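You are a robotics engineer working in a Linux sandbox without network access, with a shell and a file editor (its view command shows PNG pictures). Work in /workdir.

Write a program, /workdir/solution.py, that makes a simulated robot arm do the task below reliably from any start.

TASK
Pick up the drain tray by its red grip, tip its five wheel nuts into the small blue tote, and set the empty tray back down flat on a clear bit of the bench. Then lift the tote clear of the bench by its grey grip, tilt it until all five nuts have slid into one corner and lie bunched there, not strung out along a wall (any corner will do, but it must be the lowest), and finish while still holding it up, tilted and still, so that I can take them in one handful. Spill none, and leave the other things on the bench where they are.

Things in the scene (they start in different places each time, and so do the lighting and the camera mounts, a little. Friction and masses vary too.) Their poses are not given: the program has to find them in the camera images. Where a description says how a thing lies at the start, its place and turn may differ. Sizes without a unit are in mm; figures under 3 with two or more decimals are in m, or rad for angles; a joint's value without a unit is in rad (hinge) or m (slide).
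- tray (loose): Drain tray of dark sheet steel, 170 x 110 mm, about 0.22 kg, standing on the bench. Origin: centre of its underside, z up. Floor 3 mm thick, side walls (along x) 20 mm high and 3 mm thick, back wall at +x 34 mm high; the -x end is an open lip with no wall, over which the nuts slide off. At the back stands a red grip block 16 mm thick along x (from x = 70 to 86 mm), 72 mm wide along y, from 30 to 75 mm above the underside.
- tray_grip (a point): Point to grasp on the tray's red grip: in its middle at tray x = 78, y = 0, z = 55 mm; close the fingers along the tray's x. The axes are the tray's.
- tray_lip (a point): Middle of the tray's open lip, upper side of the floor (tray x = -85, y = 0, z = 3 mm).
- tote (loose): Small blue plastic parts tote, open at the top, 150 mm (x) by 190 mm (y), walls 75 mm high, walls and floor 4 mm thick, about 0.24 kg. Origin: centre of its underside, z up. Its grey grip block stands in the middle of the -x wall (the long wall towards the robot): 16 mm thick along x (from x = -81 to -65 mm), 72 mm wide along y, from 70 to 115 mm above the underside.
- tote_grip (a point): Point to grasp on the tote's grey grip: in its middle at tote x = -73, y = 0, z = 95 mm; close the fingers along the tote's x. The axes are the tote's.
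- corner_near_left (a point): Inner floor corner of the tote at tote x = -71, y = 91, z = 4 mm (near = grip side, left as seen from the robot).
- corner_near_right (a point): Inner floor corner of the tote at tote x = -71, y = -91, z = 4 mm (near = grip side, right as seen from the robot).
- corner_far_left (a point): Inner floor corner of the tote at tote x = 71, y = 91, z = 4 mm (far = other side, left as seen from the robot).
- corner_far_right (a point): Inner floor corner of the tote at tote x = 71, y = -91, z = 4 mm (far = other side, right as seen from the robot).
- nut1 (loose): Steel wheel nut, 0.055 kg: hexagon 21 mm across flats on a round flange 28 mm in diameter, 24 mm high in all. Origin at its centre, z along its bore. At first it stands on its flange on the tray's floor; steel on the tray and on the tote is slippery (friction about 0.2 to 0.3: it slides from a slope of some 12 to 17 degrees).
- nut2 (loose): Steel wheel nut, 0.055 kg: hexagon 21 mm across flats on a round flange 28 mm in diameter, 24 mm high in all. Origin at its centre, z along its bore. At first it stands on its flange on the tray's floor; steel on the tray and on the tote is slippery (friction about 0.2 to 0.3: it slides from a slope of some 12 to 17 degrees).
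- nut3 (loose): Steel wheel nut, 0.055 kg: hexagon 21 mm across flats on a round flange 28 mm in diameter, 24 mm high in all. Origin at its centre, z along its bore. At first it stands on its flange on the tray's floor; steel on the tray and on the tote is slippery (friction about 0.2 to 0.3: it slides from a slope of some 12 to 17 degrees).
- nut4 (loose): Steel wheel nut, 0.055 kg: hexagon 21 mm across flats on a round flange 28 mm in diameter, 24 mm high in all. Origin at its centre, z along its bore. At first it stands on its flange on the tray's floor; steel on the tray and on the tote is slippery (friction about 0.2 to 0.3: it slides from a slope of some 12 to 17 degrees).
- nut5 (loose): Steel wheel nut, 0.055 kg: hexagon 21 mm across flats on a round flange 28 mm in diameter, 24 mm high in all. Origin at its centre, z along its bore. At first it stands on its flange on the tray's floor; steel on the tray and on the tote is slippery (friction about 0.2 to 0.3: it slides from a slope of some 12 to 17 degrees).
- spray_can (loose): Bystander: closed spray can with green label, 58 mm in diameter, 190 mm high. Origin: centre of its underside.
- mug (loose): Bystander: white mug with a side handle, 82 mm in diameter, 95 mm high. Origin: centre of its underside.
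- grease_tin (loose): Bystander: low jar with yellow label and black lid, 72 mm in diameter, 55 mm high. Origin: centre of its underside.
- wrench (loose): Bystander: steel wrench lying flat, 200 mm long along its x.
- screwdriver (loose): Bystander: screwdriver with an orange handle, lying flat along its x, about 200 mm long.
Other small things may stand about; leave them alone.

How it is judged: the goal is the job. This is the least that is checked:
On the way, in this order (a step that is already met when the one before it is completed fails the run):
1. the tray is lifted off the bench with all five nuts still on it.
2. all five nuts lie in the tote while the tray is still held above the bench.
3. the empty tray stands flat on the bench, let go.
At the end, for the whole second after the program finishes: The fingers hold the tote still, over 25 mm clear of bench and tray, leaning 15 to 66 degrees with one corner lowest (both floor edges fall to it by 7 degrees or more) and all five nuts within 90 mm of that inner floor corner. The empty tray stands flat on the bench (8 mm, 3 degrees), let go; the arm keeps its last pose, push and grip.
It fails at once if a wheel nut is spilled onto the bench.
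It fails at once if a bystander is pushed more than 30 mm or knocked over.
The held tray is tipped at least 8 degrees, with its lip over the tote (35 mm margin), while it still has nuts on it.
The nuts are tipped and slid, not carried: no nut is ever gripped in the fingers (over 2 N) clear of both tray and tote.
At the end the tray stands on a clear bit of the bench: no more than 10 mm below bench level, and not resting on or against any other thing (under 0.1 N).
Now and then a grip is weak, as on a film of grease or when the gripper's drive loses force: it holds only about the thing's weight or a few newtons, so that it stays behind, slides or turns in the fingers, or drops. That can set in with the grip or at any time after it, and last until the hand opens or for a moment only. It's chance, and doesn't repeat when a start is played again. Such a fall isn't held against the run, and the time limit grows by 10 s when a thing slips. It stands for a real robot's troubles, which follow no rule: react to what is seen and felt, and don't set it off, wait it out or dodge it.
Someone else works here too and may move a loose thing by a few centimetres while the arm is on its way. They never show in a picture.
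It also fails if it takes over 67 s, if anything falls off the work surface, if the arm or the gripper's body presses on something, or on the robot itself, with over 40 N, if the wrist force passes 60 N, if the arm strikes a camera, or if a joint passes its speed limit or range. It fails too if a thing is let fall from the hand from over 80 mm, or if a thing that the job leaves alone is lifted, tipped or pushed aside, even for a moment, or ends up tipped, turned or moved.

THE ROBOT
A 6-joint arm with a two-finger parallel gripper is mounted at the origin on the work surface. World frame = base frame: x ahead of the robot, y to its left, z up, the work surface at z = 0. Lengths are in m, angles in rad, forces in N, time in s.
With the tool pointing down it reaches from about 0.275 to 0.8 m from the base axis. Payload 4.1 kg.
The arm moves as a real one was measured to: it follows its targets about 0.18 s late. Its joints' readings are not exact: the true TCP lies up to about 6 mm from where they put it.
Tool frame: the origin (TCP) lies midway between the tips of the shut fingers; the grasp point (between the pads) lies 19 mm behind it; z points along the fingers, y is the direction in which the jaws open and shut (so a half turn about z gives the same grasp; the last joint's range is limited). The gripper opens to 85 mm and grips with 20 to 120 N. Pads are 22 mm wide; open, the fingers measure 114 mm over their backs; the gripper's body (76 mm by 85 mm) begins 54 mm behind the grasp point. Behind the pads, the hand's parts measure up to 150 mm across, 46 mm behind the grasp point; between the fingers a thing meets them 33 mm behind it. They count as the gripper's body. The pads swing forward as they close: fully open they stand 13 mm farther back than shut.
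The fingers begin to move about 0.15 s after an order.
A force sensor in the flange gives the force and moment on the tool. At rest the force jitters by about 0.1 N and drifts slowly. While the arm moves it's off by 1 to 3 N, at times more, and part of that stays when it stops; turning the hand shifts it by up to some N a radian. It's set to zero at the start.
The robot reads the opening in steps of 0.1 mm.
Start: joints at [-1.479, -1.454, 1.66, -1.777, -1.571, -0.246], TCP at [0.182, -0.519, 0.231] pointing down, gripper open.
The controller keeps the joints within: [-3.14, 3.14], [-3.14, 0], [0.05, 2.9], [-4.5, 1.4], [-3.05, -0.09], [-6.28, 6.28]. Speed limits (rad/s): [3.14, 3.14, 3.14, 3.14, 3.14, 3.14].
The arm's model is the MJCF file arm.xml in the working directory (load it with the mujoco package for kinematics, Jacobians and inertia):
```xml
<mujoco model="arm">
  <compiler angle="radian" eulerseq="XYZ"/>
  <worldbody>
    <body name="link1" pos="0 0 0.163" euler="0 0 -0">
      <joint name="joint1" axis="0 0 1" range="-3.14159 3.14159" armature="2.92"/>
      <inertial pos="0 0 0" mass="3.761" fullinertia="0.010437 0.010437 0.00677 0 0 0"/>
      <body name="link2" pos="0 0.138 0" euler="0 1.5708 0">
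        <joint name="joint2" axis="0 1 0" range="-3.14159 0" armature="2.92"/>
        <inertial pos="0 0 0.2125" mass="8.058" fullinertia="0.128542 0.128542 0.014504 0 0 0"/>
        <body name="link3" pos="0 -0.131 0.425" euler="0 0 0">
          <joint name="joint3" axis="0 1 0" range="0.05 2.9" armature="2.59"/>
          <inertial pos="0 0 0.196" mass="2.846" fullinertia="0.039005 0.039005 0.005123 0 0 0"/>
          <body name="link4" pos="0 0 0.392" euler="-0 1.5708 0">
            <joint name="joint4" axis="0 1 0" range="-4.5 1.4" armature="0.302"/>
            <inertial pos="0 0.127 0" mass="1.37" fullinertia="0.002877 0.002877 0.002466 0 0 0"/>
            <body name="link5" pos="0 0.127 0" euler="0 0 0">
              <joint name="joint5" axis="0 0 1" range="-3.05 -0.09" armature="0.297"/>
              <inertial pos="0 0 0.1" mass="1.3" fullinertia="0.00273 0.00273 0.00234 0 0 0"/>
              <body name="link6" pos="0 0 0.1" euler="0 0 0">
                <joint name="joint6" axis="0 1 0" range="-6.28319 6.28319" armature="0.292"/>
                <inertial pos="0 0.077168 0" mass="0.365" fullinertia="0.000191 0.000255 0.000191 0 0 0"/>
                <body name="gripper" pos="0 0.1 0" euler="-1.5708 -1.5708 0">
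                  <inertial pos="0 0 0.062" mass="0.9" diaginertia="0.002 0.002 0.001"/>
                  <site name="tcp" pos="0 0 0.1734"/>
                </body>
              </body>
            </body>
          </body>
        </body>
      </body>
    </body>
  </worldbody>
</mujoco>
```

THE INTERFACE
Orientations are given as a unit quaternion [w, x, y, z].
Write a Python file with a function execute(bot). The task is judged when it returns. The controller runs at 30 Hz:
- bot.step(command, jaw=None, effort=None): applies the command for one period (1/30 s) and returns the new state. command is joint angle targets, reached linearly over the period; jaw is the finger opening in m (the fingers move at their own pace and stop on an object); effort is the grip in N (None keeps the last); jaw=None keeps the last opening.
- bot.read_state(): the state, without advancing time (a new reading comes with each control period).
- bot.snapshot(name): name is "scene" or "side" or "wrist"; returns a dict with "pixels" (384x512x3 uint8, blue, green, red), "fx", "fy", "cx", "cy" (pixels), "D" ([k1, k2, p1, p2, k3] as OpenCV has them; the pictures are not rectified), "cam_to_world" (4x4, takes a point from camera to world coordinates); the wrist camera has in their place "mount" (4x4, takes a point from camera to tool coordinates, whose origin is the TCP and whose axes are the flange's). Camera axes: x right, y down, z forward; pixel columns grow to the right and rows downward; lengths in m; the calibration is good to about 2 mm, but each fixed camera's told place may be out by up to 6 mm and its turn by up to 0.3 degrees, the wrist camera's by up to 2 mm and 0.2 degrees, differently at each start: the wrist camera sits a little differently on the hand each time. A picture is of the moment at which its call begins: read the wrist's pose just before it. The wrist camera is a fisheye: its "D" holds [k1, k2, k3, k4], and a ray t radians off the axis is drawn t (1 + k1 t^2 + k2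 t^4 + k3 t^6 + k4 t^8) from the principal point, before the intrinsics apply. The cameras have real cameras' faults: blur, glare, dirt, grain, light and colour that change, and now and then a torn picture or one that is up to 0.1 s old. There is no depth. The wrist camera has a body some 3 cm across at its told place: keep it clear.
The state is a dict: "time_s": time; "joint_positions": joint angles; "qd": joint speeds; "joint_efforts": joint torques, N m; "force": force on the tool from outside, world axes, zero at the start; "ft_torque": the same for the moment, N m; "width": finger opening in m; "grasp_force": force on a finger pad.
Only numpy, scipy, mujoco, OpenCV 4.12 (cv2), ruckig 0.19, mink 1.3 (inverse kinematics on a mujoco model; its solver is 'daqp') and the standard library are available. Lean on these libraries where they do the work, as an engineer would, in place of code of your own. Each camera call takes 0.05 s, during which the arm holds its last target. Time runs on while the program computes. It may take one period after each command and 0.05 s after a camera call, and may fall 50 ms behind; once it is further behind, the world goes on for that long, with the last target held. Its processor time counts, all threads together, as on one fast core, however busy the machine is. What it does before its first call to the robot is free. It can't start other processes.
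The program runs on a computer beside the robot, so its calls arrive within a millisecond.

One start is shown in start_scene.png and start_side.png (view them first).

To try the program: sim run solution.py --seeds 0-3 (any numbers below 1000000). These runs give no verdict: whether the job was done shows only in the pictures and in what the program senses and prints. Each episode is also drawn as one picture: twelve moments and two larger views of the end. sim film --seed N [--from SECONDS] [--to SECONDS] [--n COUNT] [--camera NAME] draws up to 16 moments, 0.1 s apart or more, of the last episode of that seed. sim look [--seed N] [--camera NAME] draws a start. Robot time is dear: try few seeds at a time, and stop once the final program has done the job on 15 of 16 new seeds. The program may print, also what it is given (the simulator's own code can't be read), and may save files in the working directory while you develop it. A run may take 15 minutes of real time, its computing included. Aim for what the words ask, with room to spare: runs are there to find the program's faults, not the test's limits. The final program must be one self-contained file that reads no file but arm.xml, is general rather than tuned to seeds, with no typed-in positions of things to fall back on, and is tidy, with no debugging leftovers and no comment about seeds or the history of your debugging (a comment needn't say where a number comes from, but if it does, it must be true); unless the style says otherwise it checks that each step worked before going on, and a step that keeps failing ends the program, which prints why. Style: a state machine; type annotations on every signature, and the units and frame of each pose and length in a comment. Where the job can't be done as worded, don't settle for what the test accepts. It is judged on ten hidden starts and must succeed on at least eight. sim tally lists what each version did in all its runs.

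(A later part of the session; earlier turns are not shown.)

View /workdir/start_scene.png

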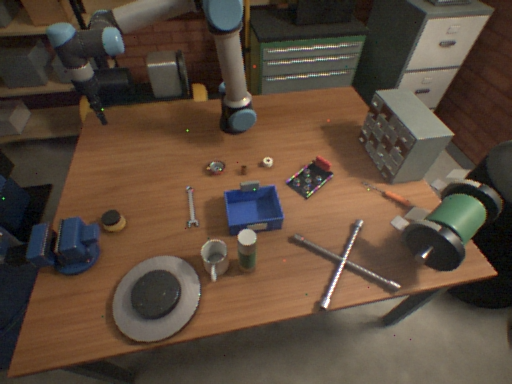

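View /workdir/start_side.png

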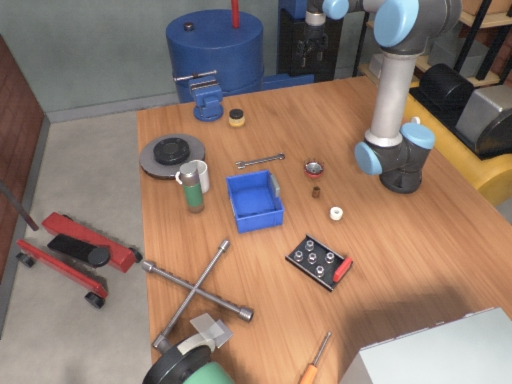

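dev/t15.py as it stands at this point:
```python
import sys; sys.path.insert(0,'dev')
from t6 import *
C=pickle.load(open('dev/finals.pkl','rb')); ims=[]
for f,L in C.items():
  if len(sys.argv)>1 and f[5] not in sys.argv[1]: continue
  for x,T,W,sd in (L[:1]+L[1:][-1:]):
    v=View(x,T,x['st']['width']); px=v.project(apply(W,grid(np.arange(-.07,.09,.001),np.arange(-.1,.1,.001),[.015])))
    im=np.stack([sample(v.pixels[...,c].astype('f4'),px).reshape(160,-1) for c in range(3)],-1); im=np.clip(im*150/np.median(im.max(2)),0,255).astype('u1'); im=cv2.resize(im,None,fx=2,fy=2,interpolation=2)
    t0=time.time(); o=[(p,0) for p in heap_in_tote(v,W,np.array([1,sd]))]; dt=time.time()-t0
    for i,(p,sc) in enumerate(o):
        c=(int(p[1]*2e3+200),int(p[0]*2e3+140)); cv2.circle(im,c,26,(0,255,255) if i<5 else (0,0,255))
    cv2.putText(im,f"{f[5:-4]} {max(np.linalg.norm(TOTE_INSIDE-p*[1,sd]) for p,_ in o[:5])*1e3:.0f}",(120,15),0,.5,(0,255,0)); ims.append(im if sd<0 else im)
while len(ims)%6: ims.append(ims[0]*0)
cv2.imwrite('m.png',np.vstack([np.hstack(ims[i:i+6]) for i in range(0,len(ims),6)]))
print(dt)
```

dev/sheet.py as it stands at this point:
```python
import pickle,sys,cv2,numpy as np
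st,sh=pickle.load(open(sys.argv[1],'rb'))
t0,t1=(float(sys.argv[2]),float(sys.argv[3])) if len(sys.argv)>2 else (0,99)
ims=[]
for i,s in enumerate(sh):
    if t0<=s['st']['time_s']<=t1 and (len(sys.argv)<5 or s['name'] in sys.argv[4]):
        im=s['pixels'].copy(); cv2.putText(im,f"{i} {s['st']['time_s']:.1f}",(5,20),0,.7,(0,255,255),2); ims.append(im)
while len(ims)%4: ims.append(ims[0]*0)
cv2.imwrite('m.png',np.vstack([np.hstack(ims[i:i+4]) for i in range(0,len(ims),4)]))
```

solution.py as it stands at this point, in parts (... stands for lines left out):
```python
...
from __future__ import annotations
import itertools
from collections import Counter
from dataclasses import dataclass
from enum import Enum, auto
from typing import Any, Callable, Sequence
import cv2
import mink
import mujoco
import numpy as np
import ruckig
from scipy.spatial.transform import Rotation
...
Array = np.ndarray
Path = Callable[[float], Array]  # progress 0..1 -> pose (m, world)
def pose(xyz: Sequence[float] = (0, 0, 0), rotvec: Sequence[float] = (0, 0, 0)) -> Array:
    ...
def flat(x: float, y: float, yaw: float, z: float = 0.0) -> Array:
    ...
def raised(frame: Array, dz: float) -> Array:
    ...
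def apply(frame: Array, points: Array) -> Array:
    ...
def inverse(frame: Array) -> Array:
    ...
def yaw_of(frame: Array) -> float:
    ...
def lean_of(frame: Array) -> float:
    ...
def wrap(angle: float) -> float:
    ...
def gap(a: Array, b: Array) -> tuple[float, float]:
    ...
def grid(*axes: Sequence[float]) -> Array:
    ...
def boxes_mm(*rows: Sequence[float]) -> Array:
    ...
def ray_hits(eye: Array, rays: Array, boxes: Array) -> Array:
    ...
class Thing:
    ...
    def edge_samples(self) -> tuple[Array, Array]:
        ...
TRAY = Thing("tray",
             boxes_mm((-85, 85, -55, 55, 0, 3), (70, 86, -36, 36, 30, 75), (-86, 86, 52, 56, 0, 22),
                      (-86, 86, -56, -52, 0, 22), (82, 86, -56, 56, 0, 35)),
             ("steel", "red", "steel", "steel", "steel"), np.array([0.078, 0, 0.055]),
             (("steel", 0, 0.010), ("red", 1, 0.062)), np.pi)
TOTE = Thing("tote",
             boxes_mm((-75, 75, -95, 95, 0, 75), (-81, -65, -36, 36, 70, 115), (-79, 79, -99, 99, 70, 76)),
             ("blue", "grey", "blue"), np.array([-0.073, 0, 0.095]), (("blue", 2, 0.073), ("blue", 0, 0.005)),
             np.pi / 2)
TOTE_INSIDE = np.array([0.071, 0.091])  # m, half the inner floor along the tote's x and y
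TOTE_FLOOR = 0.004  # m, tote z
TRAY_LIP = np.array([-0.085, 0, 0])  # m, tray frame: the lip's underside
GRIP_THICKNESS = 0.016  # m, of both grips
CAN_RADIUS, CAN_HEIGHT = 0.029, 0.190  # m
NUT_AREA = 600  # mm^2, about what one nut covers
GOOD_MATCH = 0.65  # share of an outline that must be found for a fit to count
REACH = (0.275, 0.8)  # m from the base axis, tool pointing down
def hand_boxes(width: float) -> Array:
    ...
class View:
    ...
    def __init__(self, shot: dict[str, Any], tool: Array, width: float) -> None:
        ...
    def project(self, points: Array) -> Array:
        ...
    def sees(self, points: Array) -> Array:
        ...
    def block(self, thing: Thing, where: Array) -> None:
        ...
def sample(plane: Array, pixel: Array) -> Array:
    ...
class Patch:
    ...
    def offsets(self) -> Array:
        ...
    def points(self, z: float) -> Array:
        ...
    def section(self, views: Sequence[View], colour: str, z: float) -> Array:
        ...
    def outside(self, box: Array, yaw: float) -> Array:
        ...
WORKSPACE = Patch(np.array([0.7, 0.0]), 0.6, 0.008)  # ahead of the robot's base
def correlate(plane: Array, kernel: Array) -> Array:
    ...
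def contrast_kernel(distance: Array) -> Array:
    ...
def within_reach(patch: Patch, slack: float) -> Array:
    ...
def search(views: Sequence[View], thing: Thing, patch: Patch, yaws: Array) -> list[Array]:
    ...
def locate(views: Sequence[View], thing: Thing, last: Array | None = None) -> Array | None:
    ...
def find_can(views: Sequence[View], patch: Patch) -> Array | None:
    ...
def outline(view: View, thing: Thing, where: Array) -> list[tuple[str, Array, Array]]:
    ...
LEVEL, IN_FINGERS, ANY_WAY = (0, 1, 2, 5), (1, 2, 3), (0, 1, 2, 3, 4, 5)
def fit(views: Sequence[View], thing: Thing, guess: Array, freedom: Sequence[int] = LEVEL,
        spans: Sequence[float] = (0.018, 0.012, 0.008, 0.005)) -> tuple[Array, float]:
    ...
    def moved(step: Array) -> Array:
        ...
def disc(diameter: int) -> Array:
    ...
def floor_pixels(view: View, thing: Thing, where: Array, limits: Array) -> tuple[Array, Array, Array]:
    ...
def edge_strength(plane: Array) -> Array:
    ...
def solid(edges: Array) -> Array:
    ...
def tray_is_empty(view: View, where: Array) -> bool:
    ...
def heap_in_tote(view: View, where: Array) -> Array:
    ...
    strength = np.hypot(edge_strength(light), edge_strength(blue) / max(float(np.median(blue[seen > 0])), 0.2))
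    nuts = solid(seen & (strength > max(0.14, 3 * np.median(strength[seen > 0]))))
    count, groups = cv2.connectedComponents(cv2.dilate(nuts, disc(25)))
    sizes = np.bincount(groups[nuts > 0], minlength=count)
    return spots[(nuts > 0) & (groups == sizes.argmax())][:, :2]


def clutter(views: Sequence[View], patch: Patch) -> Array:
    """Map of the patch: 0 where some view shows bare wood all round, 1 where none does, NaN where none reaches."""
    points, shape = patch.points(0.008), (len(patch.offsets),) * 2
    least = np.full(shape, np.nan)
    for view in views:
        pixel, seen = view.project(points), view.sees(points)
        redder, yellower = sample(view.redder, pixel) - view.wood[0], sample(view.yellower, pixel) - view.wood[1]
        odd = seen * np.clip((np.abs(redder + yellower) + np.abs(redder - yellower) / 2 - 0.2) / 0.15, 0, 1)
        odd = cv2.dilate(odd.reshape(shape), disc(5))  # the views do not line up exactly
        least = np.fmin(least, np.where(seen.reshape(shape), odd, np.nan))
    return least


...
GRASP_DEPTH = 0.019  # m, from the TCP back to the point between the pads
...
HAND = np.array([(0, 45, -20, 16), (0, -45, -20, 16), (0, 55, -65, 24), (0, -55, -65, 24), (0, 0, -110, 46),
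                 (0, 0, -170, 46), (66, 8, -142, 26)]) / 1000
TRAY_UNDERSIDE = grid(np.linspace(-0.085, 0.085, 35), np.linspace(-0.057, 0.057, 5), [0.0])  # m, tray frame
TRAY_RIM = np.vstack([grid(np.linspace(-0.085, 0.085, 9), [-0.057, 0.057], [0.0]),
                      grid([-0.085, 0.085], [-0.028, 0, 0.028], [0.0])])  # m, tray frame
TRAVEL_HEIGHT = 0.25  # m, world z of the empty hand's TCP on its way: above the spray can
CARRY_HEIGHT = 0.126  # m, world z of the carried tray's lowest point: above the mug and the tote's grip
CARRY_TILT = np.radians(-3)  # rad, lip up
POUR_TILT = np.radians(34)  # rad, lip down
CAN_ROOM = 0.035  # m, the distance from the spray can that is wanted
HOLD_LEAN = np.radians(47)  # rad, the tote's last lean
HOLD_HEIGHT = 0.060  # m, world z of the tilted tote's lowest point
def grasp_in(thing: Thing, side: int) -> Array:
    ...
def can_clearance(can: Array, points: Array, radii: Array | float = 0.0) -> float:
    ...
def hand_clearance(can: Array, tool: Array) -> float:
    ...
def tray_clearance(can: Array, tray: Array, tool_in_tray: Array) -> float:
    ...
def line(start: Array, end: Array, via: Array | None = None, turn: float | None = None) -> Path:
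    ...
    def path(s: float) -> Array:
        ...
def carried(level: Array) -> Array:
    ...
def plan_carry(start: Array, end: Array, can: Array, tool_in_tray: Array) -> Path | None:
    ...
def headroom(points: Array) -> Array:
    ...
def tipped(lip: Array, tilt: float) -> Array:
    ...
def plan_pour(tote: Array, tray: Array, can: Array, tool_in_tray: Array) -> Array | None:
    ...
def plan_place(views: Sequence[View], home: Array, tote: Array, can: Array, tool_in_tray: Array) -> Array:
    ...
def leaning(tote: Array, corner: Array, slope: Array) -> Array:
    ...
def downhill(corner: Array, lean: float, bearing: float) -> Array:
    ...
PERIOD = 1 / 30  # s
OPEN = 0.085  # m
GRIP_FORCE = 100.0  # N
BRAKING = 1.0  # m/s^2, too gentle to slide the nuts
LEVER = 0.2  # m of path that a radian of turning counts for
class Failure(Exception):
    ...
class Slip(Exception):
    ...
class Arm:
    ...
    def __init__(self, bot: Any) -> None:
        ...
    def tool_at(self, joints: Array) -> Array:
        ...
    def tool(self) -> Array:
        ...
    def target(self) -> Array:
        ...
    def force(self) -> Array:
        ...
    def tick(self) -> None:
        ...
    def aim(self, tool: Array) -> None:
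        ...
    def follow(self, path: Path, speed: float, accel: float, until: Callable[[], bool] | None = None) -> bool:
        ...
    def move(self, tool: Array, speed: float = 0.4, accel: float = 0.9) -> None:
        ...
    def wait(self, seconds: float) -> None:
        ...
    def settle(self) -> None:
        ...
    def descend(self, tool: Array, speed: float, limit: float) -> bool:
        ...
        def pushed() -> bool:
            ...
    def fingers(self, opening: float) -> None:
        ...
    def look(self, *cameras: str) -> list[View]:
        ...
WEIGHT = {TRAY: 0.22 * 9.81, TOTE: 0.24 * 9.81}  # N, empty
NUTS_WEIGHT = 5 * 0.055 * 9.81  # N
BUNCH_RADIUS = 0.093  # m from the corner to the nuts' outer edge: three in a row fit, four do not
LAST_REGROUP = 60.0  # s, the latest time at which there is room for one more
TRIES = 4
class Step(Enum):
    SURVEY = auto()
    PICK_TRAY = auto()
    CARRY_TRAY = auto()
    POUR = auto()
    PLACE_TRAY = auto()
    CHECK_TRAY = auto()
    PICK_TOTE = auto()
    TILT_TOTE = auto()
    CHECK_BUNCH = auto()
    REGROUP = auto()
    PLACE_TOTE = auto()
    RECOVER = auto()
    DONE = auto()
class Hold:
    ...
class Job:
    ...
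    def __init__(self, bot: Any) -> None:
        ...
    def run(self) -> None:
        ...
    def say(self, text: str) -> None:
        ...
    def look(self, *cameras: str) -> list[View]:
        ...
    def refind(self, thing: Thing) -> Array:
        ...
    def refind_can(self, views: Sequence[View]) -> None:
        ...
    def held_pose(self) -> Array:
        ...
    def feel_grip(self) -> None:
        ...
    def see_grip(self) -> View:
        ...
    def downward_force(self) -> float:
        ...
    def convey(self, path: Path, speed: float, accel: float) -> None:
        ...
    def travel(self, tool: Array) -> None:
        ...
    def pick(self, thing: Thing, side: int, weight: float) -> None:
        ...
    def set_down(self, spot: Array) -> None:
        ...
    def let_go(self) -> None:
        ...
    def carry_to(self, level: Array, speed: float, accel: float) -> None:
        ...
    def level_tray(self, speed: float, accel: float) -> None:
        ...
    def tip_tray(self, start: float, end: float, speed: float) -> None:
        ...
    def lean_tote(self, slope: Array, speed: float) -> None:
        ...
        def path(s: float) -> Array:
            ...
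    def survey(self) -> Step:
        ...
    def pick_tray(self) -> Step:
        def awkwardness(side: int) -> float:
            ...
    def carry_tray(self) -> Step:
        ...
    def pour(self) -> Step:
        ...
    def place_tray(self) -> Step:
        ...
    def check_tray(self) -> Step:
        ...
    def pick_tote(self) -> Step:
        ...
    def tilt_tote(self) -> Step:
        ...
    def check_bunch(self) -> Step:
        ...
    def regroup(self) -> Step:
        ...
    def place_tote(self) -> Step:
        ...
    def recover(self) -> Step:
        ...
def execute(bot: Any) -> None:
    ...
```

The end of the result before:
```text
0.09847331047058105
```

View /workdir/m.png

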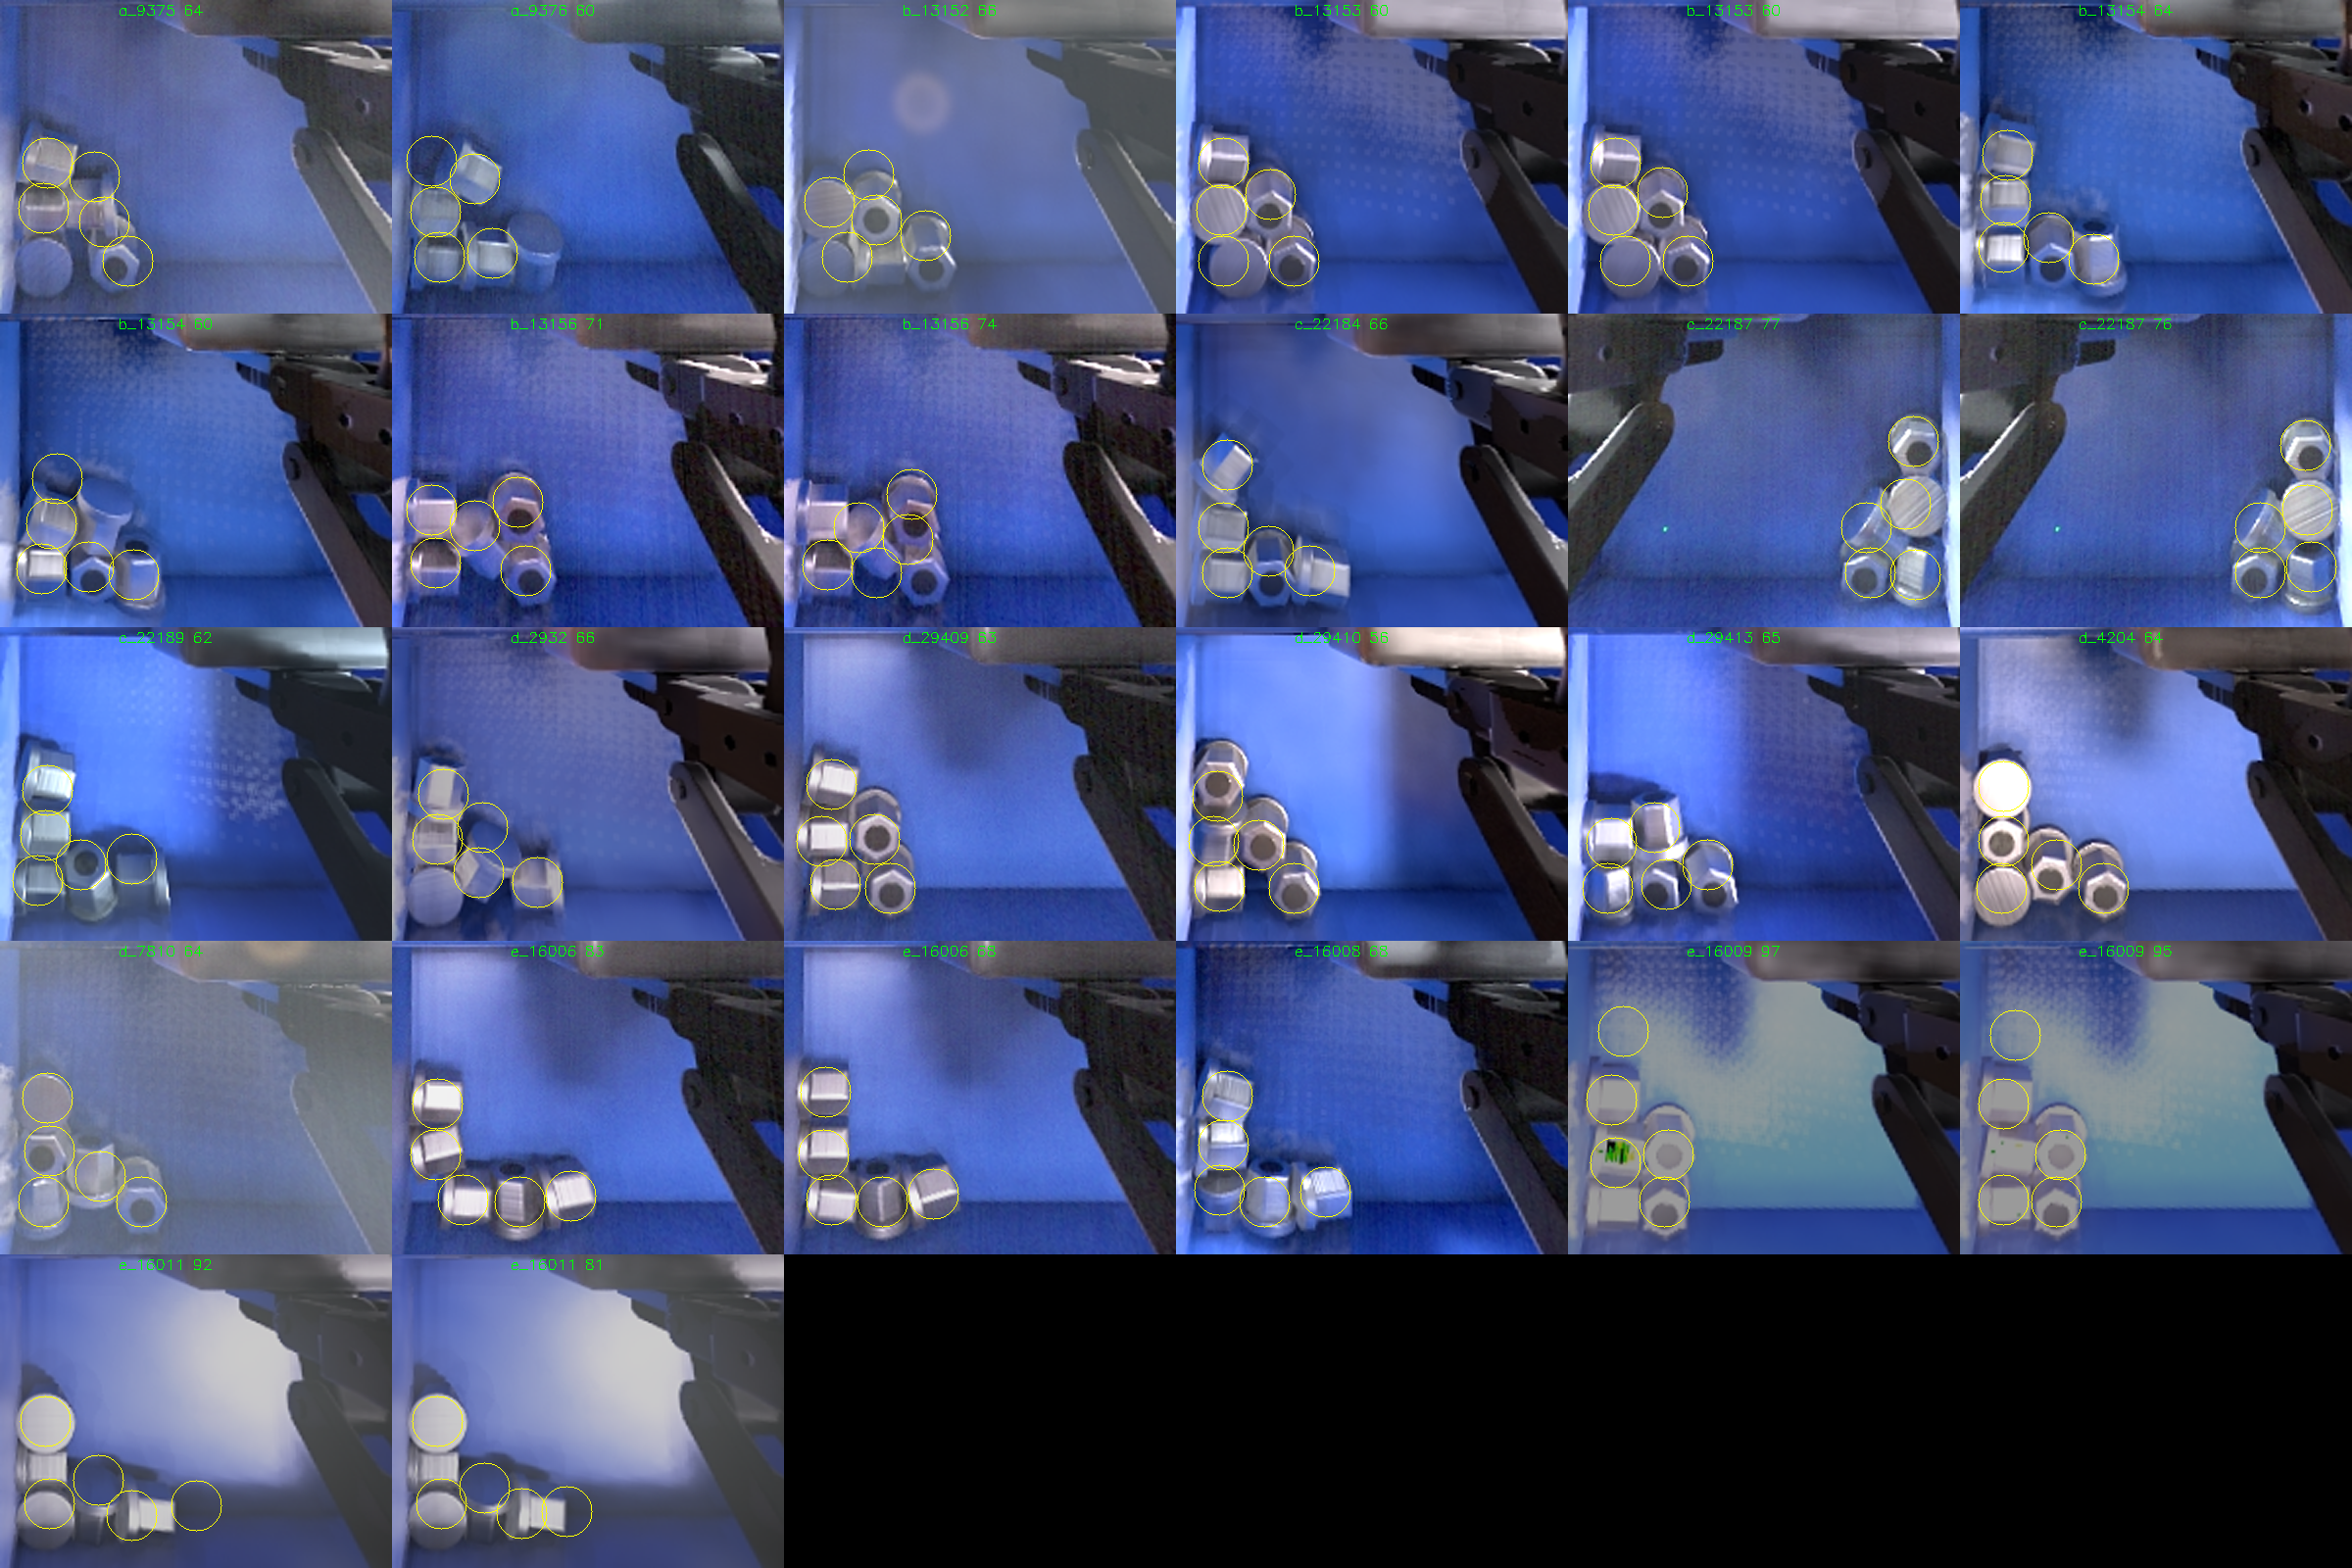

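```bash
cd /workdir; python - <<'E'
s=open('dev/src.py').read()
def between(a,b,new):
    global s
    i=s.index(a); j=s.index(b,i); s=s[:i]+new+s[j:]
between('    touching = np.linalg.norm(spots - corner','def clutter','''    peaks = []
    while len(peaks) < NUTS + 2 and score.max() > 0.45:
        peaks.append(spots.reshape(-1, 2)[score.argmax()])
        score[np.linalg.norm(spots - peaks[-1], axis=-1) < 0.023] = 0
    peaks = np.array(peaks).reshape(-1, 2)
    touching = np.linalg.norm(peaks[:, None] - peaks, axis=-1) < 0.036
    in_heap = np.linalg.norm(peaks - corner * TOTE_INSIDE, axis=1) < 0.07
    for _ in peaks:
        in_heap = touching @ in_heap
    return peaks[in_heap][:NUTS]


''')
open('dev/src.py','w').write(s)
E
python dev/t15.py
cat > dev/inject.py <<'E'


_ex2=_ex
def _ex(L):
    """Test rig: let the held thing go at a chosen moment, by start."""
    import numpy as _n
    J=Job(L); orig=L.b.step; S_={'t0':None,'done':False,'plan':None}
    def step(c,jaw=None,effort=None):
        t=J.arm.state['time_s']
        if S_['t0'] is not None and S_['t0']<=t<S_['t0']+_HOLD:
            if not S_['done']: print(f'INJECT at {t:.1f}'); S_['done']=True
            jaw=_JAW
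        return orig(c,jaw=jaw,effort=effort)
    class B:
        def __getattr__(s,n): return step if n=='step' else getattr(b0,n)
    b0=L.b; L.b=B(); m=getattr(J,_STEP)
    def wrapped():
        if S_['t0'] is None: S_['t0']=J.arm.state['time_s']+_DELAY
        return m()
    setattr(J,_STEP,wrapped); J.run()
E
cat > dev/inj.sh <<'E'
# name step delay jaw hold seed
(cat dev/src.py; echo "_TAG='$1';_STEP='$2';_DELAY=$3;_JAW=$4;_HOLD=$5"; cat dev/logtail.py dev/inject.py) > dev/run_$1.py
sim run dev/run_$1.py --seeds $6 > out_$1.txt 2>&1
E
sh dev/inj.sh i1 place_tray 0.9 0.022 0.4 21 ; sh dev/inj.sh i2 check_bunch 0.1 0.022 0.4 25; grep -hv "see_grip\|load\|tote_moved" out_i?.txt
```

View /workdir/m.png

```text
0.08236980438232422
seed 21: stopped at 21.85 s: the arm or the gripper's body pressed on something with over 40 N (arm wrist2 on drawer_cabinet_c0) (21.85 s, 0.71 s of it while the program computed)
  peaks (forces smoothed over 0.04 s; joint_speed as a share of its limit): {'wrist_N': 5.08, 'joint_speed': 0.71}
  printed:
    [ 9.3 s]    tote (600.9,-19.5,0.0|-8.1,0.0) lip (3.0,35.0,0.0|90.0,0.0) can [ 0.743 -0.048] 0.212 0.027
    [11.5 s]    tote (601.2,-20.1,0.0|-8.0,0.0) lip (3.0,35.0,0.0|90.0,0.0) can [ 0.743 -0.043] 0.001 0.001
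    INJECT at 17.7
    [17.8 s] PLACE_TRAY: the grip gave: 2 N at 16.2 mm
    [18.4 s]    home (504.6,275.7,0.0|83.5,0.0) spot (452.6,283.7,0.0|83.5,0.0)
    [18.5 s] PLACE_TRAY: the tray has left the fingers
    [19.7 s]    fallen None (586.2,188.2,82.4|114.8,78.6)
    log data/i1_27624.pkl
seed 21 drawn, picture: /workdir/pics/film_28_21.png
1 run
seed 25: ran (57.28 s, 0.23 s of it while the program computed)
  peaks (forces smoothed over 0.04 s; joint_speed as a share of its limit): {'wrist_N': 21.68, 'joint_speed': 0.49}
  printed:
    [ 9.2 s]    tote (549.9,-167.4,0.0|7.4,0.0) lip (3.0,35.0,0.0|90.0,0.0) can [0.708 0.016] 0.172 0.283
    [11.2 s]    tote (550.1,-167.6,0.0|7.9,0.0) lip (3.0,35.0,0.0|90.0,0.0) can [0.708 0.016] 0.001 0.008
    [18.1 s]    home (504.2,120.5,0.0|81.2,0.0) spot (504.2,120.5,0.0|81.2,0.0)
    [21.5 s]    touch z 0.000
    [23.1 s]    tray (504.7,121.7,1.7|81.4,0.5) True
    [31.5 s] TILT_TOTE: the grip gave: 41 N at 15.6 mm
    [34.0 s]    touch z 0.009
    INJECT at 42.7
    [42.8 s] CHECK_BUNCH: the grip gave: 1 N at 16.3 mm
    [43.5 s] PLACE_TOTE: the tote has left the fingers
    [55.9 s]    creep 0.121 0.044
    [55.9 s] done: the farthest nut is 62 mm from the low corner
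    log data/i2_29706.pkl
seed 25 drawn, picture: /workdir/pics/film_29_25.png
1 run
```

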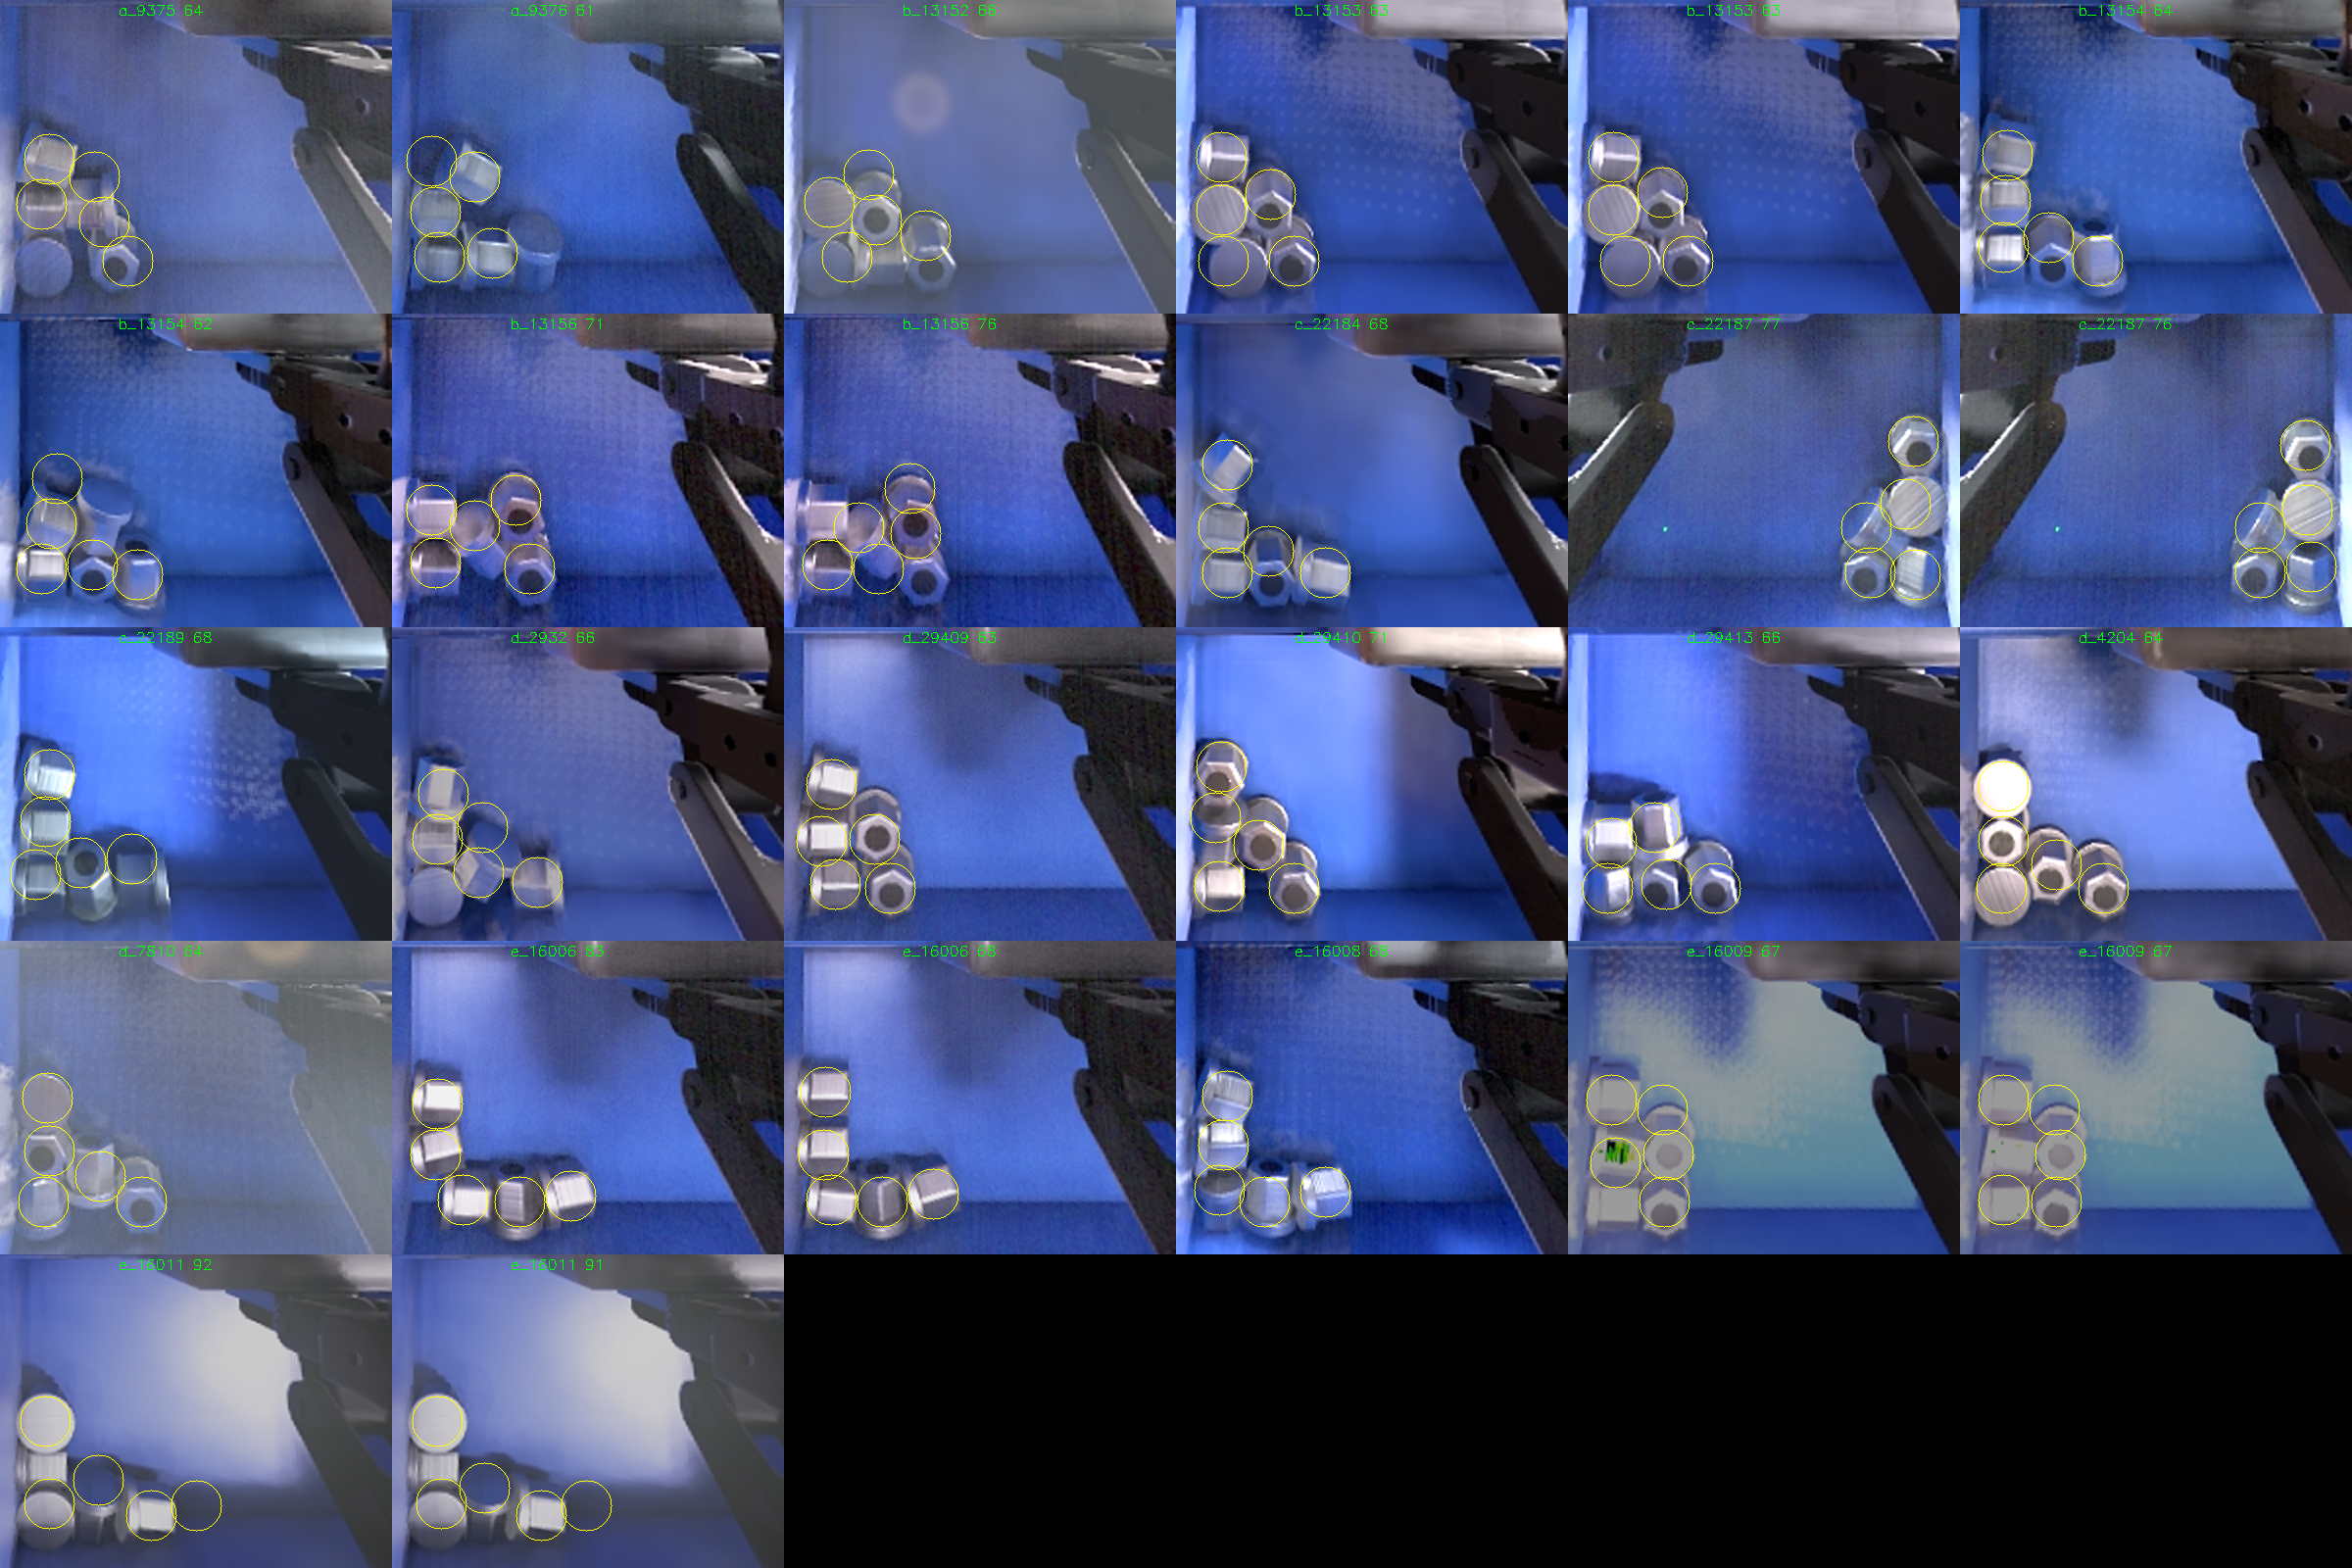

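```bash
cd /workdir; sim film --seed 21 --from 17.5 --to 21.8 --n 12 --camera side; python dev/sheet.py data/i1_27624.pkl 18 22; python dev/trc.py data/i2_29706.pkl 28 46
```

View /workdir/m.png

View /workdir/t.png

```text
picture: /workdir/pics/part_1_21.png
```

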